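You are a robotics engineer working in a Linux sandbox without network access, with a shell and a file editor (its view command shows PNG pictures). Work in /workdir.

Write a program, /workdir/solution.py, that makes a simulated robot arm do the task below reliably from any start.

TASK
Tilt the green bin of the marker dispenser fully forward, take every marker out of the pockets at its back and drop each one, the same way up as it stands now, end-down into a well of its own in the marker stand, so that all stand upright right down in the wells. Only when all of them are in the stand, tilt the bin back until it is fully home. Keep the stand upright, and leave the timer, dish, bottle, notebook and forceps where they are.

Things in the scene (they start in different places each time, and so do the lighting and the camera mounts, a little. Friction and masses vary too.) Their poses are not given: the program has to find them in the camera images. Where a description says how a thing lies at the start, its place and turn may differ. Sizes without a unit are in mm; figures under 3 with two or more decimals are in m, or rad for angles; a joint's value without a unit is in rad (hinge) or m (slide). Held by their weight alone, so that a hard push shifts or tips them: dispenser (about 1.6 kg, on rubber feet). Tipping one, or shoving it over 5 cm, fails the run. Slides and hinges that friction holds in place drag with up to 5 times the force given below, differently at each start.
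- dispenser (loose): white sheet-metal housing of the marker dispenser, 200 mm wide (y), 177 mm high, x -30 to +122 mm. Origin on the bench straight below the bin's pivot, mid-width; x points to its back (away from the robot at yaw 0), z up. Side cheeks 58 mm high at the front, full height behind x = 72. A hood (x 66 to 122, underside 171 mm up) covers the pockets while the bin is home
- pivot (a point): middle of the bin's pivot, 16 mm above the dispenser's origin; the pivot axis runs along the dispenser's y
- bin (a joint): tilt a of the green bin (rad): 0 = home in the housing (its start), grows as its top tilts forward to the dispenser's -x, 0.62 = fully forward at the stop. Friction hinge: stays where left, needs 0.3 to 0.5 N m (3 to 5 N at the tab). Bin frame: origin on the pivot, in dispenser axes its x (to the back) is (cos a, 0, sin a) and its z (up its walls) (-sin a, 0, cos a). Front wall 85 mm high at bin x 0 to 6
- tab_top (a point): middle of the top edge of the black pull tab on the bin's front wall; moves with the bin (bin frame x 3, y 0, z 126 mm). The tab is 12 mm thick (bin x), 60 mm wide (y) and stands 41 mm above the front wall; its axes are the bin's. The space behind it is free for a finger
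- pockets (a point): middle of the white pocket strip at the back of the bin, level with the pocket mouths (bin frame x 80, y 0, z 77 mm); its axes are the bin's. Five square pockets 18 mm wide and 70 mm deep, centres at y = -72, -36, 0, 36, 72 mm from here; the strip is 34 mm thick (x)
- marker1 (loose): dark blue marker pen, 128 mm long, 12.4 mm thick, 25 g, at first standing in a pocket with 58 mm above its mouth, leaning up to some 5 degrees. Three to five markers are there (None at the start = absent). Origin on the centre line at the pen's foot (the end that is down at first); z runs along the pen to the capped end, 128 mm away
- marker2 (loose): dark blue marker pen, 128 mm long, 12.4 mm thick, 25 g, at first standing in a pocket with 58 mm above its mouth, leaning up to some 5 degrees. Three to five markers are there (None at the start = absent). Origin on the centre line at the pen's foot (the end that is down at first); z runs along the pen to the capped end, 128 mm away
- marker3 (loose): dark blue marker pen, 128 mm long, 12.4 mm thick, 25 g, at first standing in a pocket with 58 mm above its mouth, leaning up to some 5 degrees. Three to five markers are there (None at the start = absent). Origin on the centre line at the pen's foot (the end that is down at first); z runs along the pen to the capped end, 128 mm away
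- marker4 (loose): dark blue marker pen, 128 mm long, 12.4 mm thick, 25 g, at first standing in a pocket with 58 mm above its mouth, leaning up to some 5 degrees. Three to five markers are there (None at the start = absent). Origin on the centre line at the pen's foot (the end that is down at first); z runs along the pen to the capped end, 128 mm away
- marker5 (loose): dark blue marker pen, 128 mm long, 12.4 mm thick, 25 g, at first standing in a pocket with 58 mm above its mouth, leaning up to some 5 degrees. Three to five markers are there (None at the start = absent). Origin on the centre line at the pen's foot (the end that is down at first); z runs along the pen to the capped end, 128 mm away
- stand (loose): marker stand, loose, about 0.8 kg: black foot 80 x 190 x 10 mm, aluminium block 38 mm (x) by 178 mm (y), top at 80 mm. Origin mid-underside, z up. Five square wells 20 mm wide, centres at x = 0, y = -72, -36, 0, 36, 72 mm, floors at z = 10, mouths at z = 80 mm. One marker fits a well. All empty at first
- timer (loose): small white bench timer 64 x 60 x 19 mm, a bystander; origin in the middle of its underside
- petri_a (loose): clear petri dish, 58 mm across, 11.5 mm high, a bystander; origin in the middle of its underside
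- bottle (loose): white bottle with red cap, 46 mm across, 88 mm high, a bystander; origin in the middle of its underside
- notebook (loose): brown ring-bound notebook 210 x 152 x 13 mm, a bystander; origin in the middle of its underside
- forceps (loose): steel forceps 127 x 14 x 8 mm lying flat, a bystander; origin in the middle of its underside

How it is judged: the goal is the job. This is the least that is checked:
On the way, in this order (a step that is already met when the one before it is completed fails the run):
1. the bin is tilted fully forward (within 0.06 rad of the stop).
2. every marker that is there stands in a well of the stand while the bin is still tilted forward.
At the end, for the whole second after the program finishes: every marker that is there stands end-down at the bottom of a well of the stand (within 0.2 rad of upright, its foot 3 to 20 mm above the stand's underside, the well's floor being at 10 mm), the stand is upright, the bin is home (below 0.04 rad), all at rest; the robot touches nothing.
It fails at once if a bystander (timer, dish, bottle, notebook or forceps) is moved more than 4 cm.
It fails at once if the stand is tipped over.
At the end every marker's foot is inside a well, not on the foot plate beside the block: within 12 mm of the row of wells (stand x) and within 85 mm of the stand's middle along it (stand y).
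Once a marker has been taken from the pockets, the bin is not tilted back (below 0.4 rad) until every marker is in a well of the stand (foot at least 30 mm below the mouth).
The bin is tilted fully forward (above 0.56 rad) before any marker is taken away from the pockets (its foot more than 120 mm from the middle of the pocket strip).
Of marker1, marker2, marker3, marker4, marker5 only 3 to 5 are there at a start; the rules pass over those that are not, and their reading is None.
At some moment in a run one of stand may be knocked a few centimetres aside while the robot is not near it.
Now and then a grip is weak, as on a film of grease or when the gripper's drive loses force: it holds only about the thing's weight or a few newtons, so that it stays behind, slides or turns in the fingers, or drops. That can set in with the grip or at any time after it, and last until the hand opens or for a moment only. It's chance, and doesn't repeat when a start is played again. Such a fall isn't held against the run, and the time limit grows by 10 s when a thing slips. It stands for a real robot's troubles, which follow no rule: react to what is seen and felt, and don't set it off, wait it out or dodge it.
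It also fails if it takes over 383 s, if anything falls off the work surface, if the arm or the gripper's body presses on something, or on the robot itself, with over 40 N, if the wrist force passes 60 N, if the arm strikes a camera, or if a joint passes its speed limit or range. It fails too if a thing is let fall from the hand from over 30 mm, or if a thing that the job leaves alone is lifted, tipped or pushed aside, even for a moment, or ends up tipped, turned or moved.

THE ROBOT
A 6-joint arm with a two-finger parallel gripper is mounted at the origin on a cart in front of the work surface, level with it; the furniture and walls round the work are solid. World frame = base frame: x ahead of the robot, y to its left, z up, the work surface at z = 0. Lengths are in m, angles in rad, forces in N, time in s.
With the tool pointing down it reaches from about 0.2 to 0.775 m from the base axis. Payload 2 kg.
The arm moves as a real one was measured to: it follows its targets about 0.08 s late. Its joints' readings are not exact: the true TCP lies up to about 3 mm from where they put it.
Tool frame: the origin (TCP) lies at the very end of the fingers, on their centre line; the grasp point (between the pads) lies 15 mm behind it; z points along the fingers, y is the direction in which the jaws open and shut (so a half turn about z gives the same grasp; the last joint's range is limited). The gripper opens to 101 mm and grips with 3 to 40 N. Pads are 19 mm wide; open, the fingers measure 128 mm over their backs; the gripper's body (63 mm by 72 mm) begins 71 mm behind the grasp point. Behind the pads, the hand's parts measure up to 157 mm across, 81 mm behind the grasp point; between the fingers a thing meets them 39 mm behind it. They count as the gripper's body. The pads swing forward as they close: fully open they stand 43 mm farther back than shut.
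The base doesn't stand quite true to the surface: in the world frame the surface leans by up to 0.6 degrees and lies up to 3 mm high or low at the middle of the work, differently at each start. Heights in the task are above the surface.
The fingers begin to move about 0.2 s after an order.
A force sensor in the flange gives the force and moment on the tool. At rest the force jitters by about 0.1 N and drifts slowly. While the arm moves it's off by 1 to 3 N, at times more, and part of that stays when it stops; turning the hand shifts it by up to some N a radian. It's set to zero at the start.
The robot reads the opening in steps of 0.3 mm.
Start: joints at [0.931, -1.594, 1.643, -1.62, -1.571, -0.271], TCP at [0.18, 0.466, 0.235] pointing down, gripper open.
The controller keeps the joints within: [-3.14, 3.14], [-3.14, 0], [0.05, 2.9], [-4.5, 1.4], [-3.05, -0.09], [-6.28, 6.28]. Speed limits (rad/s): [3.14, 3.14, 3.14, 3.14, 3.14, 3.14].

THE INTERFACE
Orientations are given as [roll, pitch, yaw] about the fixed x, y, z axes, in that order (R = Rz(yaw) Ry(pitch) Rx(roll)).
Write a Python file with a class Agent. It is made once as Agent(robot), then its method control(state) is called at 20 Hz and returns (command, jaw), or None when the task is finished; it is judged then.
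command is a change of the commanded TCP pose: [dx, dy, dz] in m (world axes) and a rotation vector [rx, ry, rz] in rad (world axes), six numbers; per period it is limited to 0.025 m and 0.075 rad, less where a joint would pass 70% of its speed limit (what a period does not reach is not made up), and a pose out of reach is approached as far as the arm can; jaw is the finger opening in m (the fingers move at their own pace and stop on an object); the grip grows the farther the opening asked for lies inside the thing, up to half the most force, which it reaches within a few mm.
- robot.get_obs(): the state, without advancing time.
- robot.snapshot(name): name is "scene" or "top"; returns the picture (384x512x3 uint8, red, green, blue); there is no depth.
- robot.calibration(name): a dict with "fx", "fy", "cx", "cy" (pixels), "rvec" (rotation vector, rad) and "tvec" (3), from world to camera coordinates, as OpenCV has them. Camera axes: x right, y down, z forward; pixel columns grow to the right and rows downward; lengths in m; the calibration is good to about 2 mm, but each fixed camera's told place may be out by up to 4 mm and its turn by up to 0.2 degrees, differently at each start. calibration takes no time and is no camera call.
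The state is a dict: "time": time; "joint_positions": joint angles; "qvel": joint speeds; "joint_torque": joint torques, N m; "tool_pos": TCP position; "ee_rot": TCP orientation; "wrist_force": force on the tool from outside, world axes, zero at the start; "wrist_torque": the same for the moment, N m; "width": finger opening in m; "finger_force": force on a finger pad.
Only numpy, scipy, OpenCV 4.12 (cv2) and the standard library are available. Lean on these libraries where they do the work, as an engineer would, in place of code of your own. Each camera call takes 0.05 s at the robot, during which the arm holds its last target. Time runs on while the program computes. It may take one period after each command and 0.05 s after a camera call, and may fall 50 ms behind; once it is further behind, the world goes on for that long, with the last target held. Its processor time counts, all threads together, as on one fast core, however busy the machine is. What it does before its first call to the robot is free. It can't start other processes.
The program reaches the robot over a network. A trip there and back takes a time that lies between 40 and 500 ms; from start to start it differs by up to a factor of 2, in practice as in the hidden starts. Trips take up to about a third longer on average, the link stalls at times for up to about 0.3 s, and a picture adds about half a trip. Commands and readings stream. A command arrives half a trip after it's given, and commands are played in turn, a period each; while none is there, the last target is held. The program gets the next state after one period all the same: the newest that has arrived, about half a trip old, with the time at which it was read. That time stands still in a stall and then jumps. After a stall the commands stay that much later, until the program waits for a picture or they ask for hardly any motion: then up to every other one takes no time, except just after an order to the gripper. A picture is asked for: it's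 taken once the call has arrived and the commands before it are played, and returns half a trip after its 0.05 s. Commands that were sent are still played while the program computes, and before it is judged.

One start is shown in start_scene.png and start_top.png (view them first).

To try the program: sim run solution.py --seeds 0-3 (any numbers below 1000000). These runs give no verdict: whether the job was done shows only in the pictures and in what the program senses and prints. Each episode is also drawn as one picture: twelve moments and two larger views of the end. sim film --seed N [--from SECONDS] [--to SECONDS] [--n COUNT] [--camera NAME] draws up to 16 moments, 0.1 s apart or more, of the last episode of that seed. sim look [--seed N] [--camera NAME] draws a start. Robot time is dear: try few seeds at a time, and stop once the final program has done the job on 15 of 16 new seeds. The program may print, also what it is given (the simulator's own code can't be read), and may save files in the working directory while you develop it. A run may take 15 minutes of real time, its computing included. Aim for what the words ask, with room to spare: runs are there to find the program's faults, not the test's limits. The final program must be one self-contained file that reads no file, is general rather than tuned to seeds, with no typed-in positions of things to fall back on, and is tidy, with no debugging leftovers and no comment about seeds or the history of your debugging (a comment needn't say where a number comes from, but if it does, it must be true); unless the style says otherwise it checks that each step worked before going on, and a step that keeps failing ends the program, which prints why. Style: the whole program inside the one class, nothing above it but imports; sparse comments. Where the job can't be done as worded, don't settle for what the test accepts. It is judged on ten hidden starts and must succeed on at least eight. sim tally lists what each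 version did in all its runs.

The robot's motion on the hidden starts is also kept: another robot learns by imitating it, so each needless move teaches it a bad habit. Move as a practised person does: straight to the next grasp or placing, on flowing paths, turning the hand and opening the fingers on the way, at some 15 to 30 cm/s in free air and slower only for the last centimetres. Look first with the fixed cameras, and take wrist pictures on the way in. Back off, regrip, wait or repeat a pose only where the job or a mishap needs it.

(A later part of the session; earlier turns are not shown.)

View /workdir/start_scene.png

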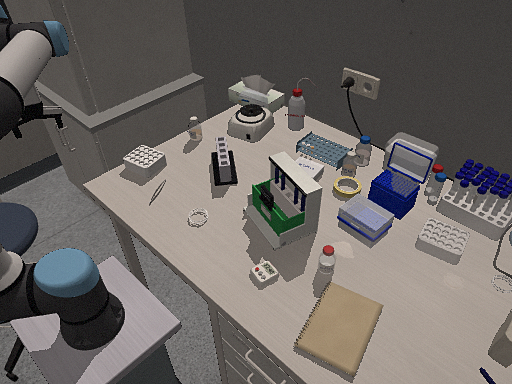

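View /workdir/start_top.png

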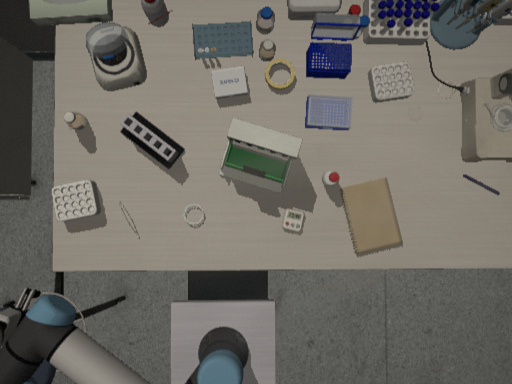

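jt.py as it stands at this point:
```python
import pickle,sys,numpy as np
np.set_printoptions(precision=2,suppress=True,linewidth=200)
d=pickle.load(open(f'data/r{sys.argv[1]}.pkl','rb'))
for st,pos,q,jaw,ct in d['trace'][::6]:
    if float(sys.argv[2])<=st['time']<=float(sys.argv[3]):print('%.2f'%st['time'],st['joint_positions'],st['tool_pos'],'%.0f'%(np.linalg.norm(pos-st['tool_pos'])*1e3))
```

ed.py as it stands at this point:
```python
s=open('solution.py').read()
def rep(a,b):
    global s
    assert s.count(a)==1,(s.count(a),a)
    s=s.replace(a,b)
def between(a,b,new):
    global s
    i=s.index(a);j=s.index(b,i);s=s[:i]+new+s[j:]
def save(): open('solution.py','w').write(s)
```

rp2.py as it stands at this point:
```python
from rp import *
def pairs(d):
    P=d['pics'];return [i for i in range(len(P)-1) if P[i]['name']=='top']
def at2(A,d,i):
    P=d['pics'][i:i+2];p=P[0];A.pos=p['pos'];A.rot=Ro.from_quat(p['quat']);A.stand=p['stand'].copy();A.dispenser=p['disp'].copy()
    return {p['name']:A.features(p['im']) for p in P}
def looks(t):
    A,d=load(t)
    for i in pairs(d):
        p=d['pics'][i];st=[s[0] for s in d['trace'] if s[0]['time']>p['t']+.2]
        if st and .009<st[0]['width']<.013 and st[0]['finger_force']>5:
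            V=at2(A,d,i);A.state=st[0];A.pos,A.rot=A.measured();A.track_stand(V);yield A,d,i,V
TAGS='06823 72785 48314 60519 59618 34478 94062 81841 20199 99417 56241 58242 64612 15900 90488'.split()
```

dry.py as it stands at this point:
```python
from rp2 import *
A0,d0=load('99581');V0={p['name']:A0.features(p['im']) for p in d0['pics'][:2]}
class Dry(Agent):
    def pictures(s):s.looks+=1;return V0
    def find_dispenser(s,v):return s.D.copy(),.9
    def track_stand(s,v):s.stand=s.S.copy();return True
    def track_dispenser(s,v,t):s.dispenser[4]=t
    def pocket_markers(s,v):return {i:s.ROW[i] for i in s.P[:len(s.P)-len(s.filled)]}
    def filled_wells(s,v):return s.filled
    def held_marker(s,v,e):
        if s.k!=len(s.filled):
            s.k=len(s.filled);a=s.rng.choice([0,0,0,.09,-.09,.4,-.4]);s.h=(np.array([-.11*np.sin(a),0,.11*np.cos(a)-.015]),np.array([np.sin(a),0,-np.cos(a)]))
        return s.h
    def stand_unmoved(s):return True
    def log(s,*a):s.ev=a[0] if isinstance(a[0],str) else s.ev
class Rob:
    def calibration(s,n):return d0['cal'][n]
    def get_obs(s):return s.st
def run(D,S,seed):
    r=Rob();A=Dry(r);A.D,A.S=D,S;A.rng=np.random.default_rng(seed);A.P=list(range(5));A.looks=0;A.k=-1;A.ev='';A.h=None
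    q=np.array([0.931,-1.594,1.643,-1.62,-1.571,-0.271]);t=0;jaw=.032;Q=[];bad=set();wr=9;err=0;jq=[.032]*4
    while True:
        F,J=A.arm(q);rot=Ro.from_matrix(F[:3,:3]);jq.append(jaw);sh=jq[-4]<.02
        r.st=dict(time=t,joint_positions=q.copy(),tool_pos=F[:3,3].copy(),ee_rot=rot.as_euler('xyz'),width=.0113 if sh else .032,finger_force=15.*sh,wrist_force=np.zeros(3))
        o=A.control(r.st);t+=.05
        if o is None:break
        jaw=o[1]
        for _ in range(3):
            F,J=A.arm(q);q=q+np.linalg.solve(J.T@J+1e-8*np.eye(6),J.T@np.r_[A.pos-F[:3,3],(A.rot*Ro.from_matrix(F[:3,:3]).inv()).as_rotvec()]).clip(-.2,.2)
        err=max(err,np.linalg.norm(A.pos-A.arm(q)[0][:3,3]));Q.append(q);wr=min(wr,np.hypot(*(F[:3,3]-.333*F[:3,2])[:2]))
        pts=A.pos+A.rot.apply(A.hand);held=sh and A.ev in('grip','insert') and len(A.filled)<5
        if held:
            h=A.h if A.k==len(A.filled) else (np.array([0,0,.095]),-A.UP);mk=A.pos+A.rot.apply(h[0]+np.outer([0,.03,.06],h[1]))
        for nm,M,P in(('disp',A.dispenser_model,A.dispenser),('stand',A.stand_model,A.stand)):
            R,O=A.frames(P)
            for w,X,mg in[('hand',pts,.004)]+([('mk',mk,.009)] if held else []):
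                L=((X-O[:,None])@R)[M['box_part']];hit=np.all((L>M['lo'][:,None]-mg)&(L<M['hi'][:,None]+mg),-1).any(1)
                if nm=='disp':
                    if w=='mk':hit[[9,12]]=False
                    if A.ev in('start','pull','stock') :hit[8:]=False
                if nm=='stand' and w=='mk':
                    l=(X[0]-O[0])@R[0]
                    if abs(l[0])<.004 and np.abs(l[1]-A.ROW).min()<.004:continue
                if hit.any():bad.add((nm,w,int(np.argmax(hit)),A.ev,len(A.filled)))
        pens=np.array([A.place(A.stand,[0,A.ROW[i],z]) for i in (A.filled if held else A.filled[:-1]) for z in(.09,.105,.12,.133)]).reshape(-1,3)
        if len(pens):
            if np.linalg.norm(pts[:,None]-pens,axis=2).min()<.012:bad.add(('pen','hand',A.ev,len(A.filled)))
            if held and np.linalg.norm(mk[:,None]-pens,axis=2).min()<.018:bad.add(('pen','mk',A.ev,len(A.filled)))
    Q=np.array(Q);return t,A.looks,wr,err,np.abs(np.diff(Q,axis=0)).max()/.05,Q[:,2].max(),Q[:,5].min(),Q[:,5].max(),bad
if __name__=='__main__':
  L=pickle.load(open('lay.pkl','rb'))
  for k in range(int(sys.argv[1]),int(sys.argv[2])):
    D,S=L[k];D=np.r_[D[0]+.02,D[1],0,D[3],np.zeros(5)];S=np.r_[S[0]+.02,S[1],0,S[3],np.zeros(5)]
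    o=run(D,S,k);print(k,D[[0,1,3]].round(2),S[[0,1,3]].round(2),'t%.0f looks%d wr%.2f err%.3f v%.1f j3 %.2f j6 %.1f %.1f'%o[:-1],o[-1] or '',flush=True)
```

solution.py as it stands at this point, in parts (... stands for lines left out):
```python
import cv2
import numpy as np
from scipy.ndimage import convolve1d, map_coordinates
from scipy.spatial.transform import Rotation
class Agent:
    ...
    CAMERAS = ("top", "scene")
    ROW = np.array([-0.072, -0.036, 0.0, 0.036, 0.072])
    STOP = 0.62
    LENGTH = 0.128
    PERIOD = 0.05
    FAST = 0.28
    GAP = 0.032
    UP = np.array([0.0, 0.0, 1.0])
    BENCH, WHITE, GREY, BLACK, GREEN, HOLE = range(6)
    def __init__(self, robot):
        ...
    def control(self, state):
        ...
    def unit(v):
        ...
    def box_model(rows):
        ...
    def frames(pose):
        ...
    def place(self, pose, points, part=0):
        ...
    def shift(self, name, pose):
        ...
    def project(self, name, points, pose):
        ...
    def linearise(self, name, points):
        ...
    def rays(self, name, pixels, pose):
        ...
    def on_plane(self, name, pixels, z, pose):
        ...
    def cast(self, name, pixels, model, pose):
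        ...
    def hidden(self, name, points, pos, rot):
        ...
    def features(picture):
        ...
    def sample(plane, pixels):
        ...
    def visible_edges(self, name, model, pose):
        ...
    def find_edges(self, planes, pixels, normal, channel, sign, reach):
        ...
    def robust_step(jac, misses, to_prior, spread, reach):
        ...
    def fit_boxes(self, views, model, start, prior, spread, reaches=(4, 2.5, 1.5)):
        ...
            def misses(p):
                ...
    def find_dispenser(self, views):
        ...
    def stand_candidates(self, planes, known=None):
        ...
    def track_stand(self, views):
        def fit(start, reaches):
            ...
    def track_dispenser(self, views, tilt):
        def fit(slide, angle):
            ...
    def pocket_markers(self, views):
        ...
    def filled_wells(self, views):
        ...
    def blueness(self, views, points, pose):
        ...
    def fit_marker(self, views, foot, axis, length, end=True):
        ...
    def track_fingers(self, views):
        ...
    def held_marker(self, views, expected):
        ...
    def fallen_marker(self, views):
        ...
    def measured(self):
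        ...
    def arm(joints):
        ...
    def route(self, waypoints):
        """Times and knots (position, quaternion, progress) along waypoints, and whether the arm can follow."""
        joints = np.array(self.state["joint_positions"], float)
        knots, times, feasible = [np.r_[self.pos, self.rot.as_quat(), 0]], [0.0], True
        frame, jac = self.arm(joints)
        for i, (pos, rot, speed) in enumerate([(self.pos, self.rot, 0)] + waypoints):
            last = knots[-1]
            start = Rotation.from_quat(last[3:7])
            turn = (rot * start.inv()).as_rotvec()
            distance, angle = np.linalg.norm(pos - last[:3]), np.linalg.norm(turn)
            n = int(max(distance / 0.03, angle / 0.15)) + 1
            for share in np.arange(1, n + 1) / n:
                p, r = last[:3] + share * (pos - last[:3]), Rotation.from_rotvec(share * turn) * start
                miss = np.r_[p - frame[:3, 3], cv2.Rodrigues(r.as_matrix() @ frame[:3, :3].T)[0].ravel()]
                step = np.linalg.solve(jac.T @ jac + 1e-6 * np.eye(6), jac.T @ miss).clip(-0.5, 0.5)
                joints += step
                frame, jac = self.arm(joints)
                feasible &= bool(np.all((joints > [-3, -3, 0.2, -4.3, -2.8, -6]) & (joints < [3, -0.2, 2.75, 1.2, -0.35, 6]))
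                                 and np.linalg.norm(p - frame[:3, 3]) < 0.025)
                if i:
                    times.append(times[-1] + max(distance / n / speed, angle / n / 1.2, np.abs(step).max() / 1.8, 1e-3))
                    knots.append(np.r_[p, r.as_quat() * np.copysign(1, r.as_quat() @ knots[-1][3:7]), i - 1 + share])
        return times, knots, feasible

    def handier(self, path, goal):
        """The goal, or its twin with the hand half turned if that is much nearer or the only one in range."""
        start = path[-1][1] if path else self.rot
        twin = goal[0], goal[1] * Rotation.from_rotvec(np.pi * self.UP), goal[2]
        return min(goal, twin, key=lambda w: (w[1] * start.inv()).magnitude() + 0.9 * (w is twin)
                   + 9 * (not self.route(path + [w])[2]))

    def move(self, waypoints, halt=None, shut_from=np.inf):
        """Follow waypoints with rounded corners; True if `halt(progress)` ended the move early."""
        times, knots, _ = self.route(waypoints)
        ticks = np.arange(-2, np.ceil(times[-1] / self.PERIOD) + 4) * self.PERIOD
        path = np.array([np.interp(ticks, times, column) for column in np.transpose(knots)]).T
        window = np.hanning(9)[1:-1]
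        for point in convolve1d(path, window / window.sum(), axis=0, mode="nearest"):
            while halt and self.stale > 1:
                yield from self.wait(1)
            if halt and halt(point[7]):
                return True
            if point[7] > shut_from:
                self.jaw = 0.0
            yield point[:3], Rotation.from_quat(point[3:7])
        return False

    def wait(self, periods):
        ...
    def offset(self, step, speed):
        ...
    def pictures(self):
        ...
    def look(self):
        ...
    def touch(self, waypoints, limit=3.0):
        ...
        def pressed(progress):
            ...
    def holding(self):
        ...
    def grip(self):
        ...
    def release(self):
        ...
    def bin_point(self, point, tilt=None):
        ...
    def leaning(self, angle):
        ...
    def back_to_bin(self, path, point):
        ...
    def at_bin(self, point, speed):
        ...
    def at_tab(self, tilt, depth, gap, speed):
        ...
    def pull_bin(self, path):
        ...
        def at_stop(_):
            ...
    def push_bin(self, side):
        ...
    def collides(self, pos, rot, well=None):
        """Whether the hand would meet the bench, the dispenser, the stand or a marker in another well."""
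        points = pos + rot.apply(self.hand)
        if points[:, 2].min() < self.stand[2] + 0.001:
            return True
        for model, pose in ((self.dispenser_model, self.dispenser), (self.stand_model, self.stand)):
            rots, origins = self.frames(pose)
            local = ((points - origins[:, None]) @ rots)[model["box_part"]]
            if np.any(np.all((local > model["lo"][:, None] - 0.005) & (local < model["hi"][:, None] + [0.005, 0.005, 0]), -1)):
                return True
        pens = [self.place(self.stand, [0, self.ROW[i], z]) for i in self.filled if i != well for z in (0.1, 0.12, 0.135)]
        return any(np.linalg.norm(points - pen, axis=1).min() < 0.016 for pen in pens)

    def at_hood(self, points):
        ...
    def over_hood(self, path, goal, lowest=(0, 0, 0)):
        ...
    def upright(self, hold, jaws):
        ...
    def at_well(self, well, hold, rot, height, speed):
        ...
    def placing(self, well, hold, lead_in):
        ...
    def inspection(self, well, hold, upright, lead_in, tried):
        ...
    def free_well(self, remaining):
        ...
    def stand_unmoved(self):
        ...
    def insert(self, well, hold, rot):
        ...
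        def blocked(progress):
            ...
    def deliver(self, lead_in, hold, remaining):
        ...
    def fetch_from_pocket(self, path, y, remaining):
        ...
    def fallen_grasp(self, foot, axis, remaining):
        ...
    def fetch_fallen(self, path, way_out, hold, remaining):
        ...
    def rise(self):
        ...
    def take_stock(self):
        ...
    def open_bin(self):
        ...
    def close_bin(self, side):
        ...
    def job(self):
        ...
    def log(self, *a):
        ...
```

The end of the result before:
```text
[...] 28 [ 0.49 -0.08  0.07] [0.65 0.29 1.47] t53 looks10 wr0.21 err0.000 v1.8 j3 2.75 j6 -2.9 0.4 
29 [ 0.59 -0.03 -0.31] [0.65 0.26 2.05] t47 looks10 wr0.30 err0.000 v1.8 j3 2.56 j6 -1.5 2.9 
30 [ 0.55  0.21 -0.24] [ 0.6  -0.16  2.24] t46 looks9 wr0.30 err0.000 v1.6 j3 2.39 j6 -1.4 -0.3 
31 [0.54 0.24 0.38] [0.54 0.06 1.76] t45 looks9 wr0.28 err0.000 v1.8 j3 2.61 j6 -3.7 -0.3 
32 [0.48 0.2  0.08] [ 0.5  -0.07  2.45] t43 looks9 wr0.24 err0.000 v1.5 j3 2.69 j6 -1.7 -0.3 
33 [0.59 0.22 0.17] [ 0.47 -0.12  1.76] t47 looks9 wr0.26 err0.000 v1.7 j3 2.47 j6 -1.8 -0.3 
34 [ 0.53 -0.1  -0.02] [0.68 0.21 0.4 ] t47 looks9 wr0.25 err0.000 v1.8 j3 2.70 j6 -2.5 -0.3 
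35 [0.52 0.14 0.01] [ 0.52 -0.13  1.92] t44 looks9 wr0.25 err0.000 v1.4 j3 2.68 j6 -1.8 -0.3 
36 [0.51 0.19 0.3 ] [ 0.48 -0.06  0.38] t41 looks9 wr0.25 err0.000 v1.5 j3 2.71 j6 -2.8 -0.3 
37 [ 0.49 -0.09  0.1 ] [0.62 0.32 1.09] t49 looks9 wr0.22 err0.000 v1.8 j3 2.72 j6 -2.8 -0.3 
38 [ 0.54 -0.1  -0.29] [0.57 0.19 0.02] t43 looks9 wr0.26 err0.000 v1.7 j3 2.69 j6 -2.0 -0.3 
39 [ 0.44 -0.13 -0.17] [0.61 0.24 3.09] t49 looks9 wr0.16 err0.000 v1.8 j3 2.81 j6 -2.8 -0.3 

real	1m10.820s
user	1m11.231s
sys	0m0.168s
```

```bash
cd /workdir && python3 - <<'E'
import re
s=open('dry.py').read()
s=s.replace("Q.append(q);","Q.append(q);EV.append((A.ev,round(t,1),len(A.filled),A.pos.round(3)));").replace("Q=[];","Q=[];EV=[];")
s=s.replace("    Q=np.array(Q);","    Q=np.array(Q)\n    if VERB:\n        for i in range(1,len(Q)-1):\n            if Q[i,2]>2.68 and Q[i,2]>=Q[i-1,2] and Q[i,2]>Q[i+1,2]:print('  ',Q[i].round(2),EV[i])\n    ")
s=s.replace("if hit.any():bad.add(","if hit.any() and VERB:print('  hit',nm,w,round(t,2),A.ev,A.pos.round(3),[x.round(3) for x in L[np.argmax(hit)] if np.all((x>M['lo'][np.argmax(hit)]-mg)&(x<M['hi'][np.argmax(hit)]+mg))][:1])\n                if hit.any():bad.add(")
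s=s.replace("class Rob:","VERB=len(sys.argv)>3\nclass Rob:")
open('dry.py','w').write(s)
E
for k in 8 12 17 28 39; do python3 dry.py $k $((k+1)) v; done; python3 jt.py 81841 0 99 | awk '{print $4,$5}' | sort | tail -2
```

```text
  hit disp hand 13.1 grip [0.706 0.22  0.113] [array([0.086, 0.097, 0.18 ])]
  hit disp hand 13.15 grip [0.706 0.22  0.112] [array([0.086, 0.097, 0.179])]
  hit disp hand 13.2 grip [0.706 0.22  0.112] [array([0.086, 0.097, 0.179])]
  hit disp hand 13.25 insert [0.706 0.22  0.112] [array([0.086, 0.097, 0.179])]
  hit disp hand 13.3 insert [0.706 0.22  0.112] [array([0.086, 0.097, 0.179])]
  hit disp hand 13.35 insert [0.706 0.22  0.112] [array([0.086, 0.097, 0.179])]
  hit disp hand 13.4 insert [0.706 0.22  0.112] [array([0.086, 0.097, 0.179])]
  hit disp hand 13.45 insert [0.706 0.22  0.113] [array([0.086, 0.097, 0.179])]
  hit disp hand 13.5 insert [0.706 0.219 0.114] [array([0.086, 0.096, 0.181])]
8 [ 0.58  0.06 -0.16] [0.64 0.24 1.13] t46 looks10 wr0.31 err0.000 v1.8 j3 2.56 j6 -2.6 -0.3 {('disp', 'hand', 1, 'grip', 0), ('disp', 'hand', 1, 'insert', 0), ('disp', 'hand', 1, 'insert', 1)}
   [-0.56 -2.16  2.8  -2.77 -1.09 -2.21] ('start', 4.9, 0, array([0.421, 0.076, 0.082]))
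12 [0.49 0.09 0.22] [ 0.63 -0.1   2.15] t45 looks9 wr0.20 err0.000 v1.8 j3 2.80 j6 -2.4 -0.3 
   [-0.57 -2.01  2.79 -3.   -1.26 -1.95] ('start', 5.2, 0, array([ 0.439, -0.001,  0.082]))
17 [ 0.51 -0.01 -0.08] [0.52 0.28 1.33] t47 looks9 wr0.21 err0.000 v1.6 j3 2.79 j6 -2.8 -0.3 
   [-1.08 -2.18  2.75 -2.49 -0.93 -2.6 ] ('start', 5.4, 0, array([ 0.421, -0.082,  0.082]))
28 [ 0.49 -0.08  0.07] [0.65 0.29 1.47] t53 looks10 wr0.21 err0.000 v1.8 j3 2.75 j6 -2.9 0.4 
   [-1.35 -2.62  2.81 -2.08 -0.92 -2.64] ('start', 5.5, 0, array([ 0.37 , -0.116,  0.082]))
39 [ 0.44 -0.13 -0.17] [0.61 0.24 3.09] t49 looks9 wr0.16 err0.000 v1.8 j3 2.81 j6 -2.8 -0.3 
2.77 -3.04
2.78 -3.07
```

```bash
cd /workdir && cat > e.py <<'E'
from ed import *
rep('''        for model, pose in ((self.dispenser_model, self.dispenser), (self.stand_model, self.stand)):
''','''        for model, pose, above in ((self.dispenser_model, self.dispenser, 0.005), (self.stand_model, self.stand, 0)):
''')
rep('''            if np.any(np.all((local > model["lo"][:, None] - 0.005) & (local < model["hi"][:, None] + [0.005, 0.005, 0]), -1)):
''','''            lo, hi = model["lo"][:, None] - 0.005, model["hi"][:, None] + [0.005, 0.005, above]
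            if np.all((local > lo) & (local < hi), -1).any():
''')
save()
E
python3 e.py; cat > fg.py <<'E'
from rp2 import *
A,d=load('99581');i=pairs(d)[-1];V=at2(A,d,i);A.state=d['trace'][-1][0];A.filled=[0,1,2,3];A.well_order=range(5)
t=time.time();g=A.fallen_grasp(np.array([0.377,0.1956,.0057]),np.array([-.9812,-.193,0]),1);print(g and g[2],time.time()-t)
rng=np.random.default_rng(0);n=0
for k in range(40):
    c=np.array([rng.uniform(.35,.68),rng.uniform(-.05,.35),.006]);a=rng.uniform(0,6.28);u=np.array([np.cos(a),np.sin(a),0])
    L=(c+np.outer(np.linspace(-.064,.064,5),u)-A.stand[:3])@A.frames(A.stand)[0][0]
    if np.any((abs(L[:,0])<.045)&(abs(L[:,1])<.1)):continue
    t=time.time();g=A.fallen_grasp(c-.064*u,u,1);print(c[:2].round(2),round(a,1),g and np.round(np.arccos(-g[2][1][2]),2),round(time.time()-t,1))
E
python3 fg.py; python3 dry.py 8 9
```

```text
None 0.4147207736968994
[0.56 0.06] 0.3 None 0.5
[0.36 0.28] 5.7 None 0.1
[0.55 0.24] 3.4 None 0.0
[0.66 0.28] 0.0 None 0.5
[ 0.63 -0.04] 4.6 None 0.0
[0.41 0.3 ] 3.4 None 0.4
[0.39 0.22] 4.1 None 0.0
[0.55 0.1 ] 6.3 None 0.5
[0.67 0.22] 4.1 None 0.5
[0.58 0.11] 0.8 None 0.5
[0.59 0.16] 1.9 None 0.4
[0.51 0.31] 5.9 None 0.4
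[0.55 0.09] 2.5 None 0.0
[0.64 0.04] 3.9 None 0.2
[0.38 0.28] 4.9 None 0.0
[0.43 0.3 ] 0.4 None 0.4
[0.46 0.01] 2.8 None 0.0
[0.61 0.04] 0.3 None 0.5
[0.48 0.03] 0.6 None 0.5
[0.54 0.07] 4.2 None 0.3
[0.42 0.33] 2.3 None 0.4
[0.5  0.33] 3.1 None 0.4
[0.66 0.13] 4.8 None 0.3
[0.51 0.16] 4.9 None 0.3
[ 0.66 -0.  ] 4.6 None 0.0
[0.66 0.34] 0.1 None 0.5
[0.64 0.34] 6.0 None 0.4
[0.4  0.34] 5.6 None 0.4
[0.62 0.14] 1.5 None 0.5
[0.61 0.32] 1.7 None 0.4
[0.36 0.24] 3.9 None 0.4
[0.36 0.24] 0.1 None 0.0
[0.6  0.16] 5.8 None 0.5
[0.37 0.29] 0.4 None 0.4
8 [ 0.58  0.06 -0.16] [0.64 0.24 1.13] t48 looks10 wr0.31 err0.000 v1.8 j3 2.56 j6 -5.8 -0.3
```

```bash
cd /workdir && cat > e.py <<'E'
from ed import *
rep('''        """Times and knots (position, quaternion, progress) along waypoints, and whether the arm can follow."""''','''        """Times and knots (position, quaternion, progress) along waypoints, whether the arm can follow, last joints."""''')
rep("        return times, knots, feasible\n","        return times, knots, feasible, joints\n")
rep("times, knots, _ = self.route(waypoints)","times, knots = self.route(waypoints)[:2]")
between('    def handier(','    def move(self, waypoints','''    def handier(self, path, goal):
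        """The goal, or its twin with the hand half turned: whichever needs less turning and winds the wrist less."""
        def cost(waypoint):
            _, _, feasible, joints = self.route(path + [waypoint])
            return (waypoint[1] * start.inv()).magnitude() + 0.6 * abs(joints[5] + 1.7) + 9 * (not feasible)

        start = path[-1][1] if path else self.rot
        return min(goal, (goal[0], goal[1] * Rotation.from_rotvec(np.pi * self.UP), goal[2]), key=cost)

''')
save()
E
python3 e.py; grep -n -A12 "def handier" solution.py; sed -i "s/A.state=d\['trace'\]\[-1\]\[0\];/A.state=d['trace'][0][0];A.pos,A.rot=A.measured();/" fg.py; python3 fg.py;  python3 dry.py 8 9
```

```text
536:    def handier(self, path, goal):
537-        """The goal, or its twin with the hand half turned: whichever needs less turning and winds the wrist less."""
538-        def cost(waypoint):
539-            _, _, feasible, joints = self.route(path + [waypoint])
540-            return (waypoint[1] * start.inv()).magnitude() + 0.6 * abs(joints[5] + 1.7) + 9 * (not feasible)
541-
542-        start = path[-1][1] if path else self.rot
543-        return min(goal, (goal[0], goal[1] * Rotation.from_rotvec(np.pi * self.UP), goal[2]), key=cost)
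544-
545-    def move(self, waypoints, halt=None, shut_from=np.inf):
546-        """Follow waypoints with rounded corners; True if `halt(progress)` ended the move early."""
547-        times, knots = self.route(waypoints)[:2]
548-        ticks = np.arange(-2, np.ceil(times[-1] / self.PERIOD) + 4) * self.PERIOD
None 0.41825079917907715
[0.56 0.06] 0.3 0.95 0.1
[0.36 0.28] 5.7 1.2 0.1
[0.55 0.24] 3.4 None 0.0
[0.66 0.28] 0.0 None 0.5
[ 0.63 -0.04] 4.6 None 0.0
[0.41 0.3 ] 3.4 0.95 0.1
[0.39 0.22] 4.1 None 0.0
[0.55 0.1 ] 6.3 0.95 0.1
[0.67 0.22] 4.1 0.75 0.0
[0.58 0.11] 0.8 0.95 0.1
[0.59 0.16] 1.9 0.75 0.0
[0.51 0.31] 5.9 0.75 0.0
[0.55 0.09] 2.5 None 0.0
[0.64 0.04] 3.9 1.2 0.0
[0.38 0.28] 4.9 None 0.0
[0.43 0.3 ] 0.4 0.75 0.1
[0.46 0.01] 2.8 None 0.0
[0.61 0.04] 0.3 1.2 0.1
[0.48 0.03] 0.6 0.75 0.0
[0.54 0.07] 4.2 0.95 0.0
[0.42 0.33] 2.3 0.75 0.0
[0.5  0.33] 3.1 0.75 0.0
[0.66 0.13] 4.8 0.95 0.0
[0.51 0.16] 4.9 0.95 0.0
[ 0.66 -0.  ] 4.6 None 0.0
[0.66 0.34] 0.1 None 0.4
[0.64 0.34] 6.0 None 0.5
[0.4  0.34] 5.6 0.75 0.0
[0.62 0.14] 1.5 0.75 0.0
[0.61 0.32] 1.7 0.75 0.1
[0.36 0.24] 3.9 1.2 0.1
[0.36 0.24] 0.1 None 0.0
[0.6  0.16] 5.8 0.95 0.1
[0.37 0.29] 0.4 0.75 0.0
8 [ 0.58  0.06 -0.16] [0.64 0.24 1.13] t48 looks10 wr0.31 err0.000 v1.8 j3 2.56 j6 -5.8 -0.3
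```

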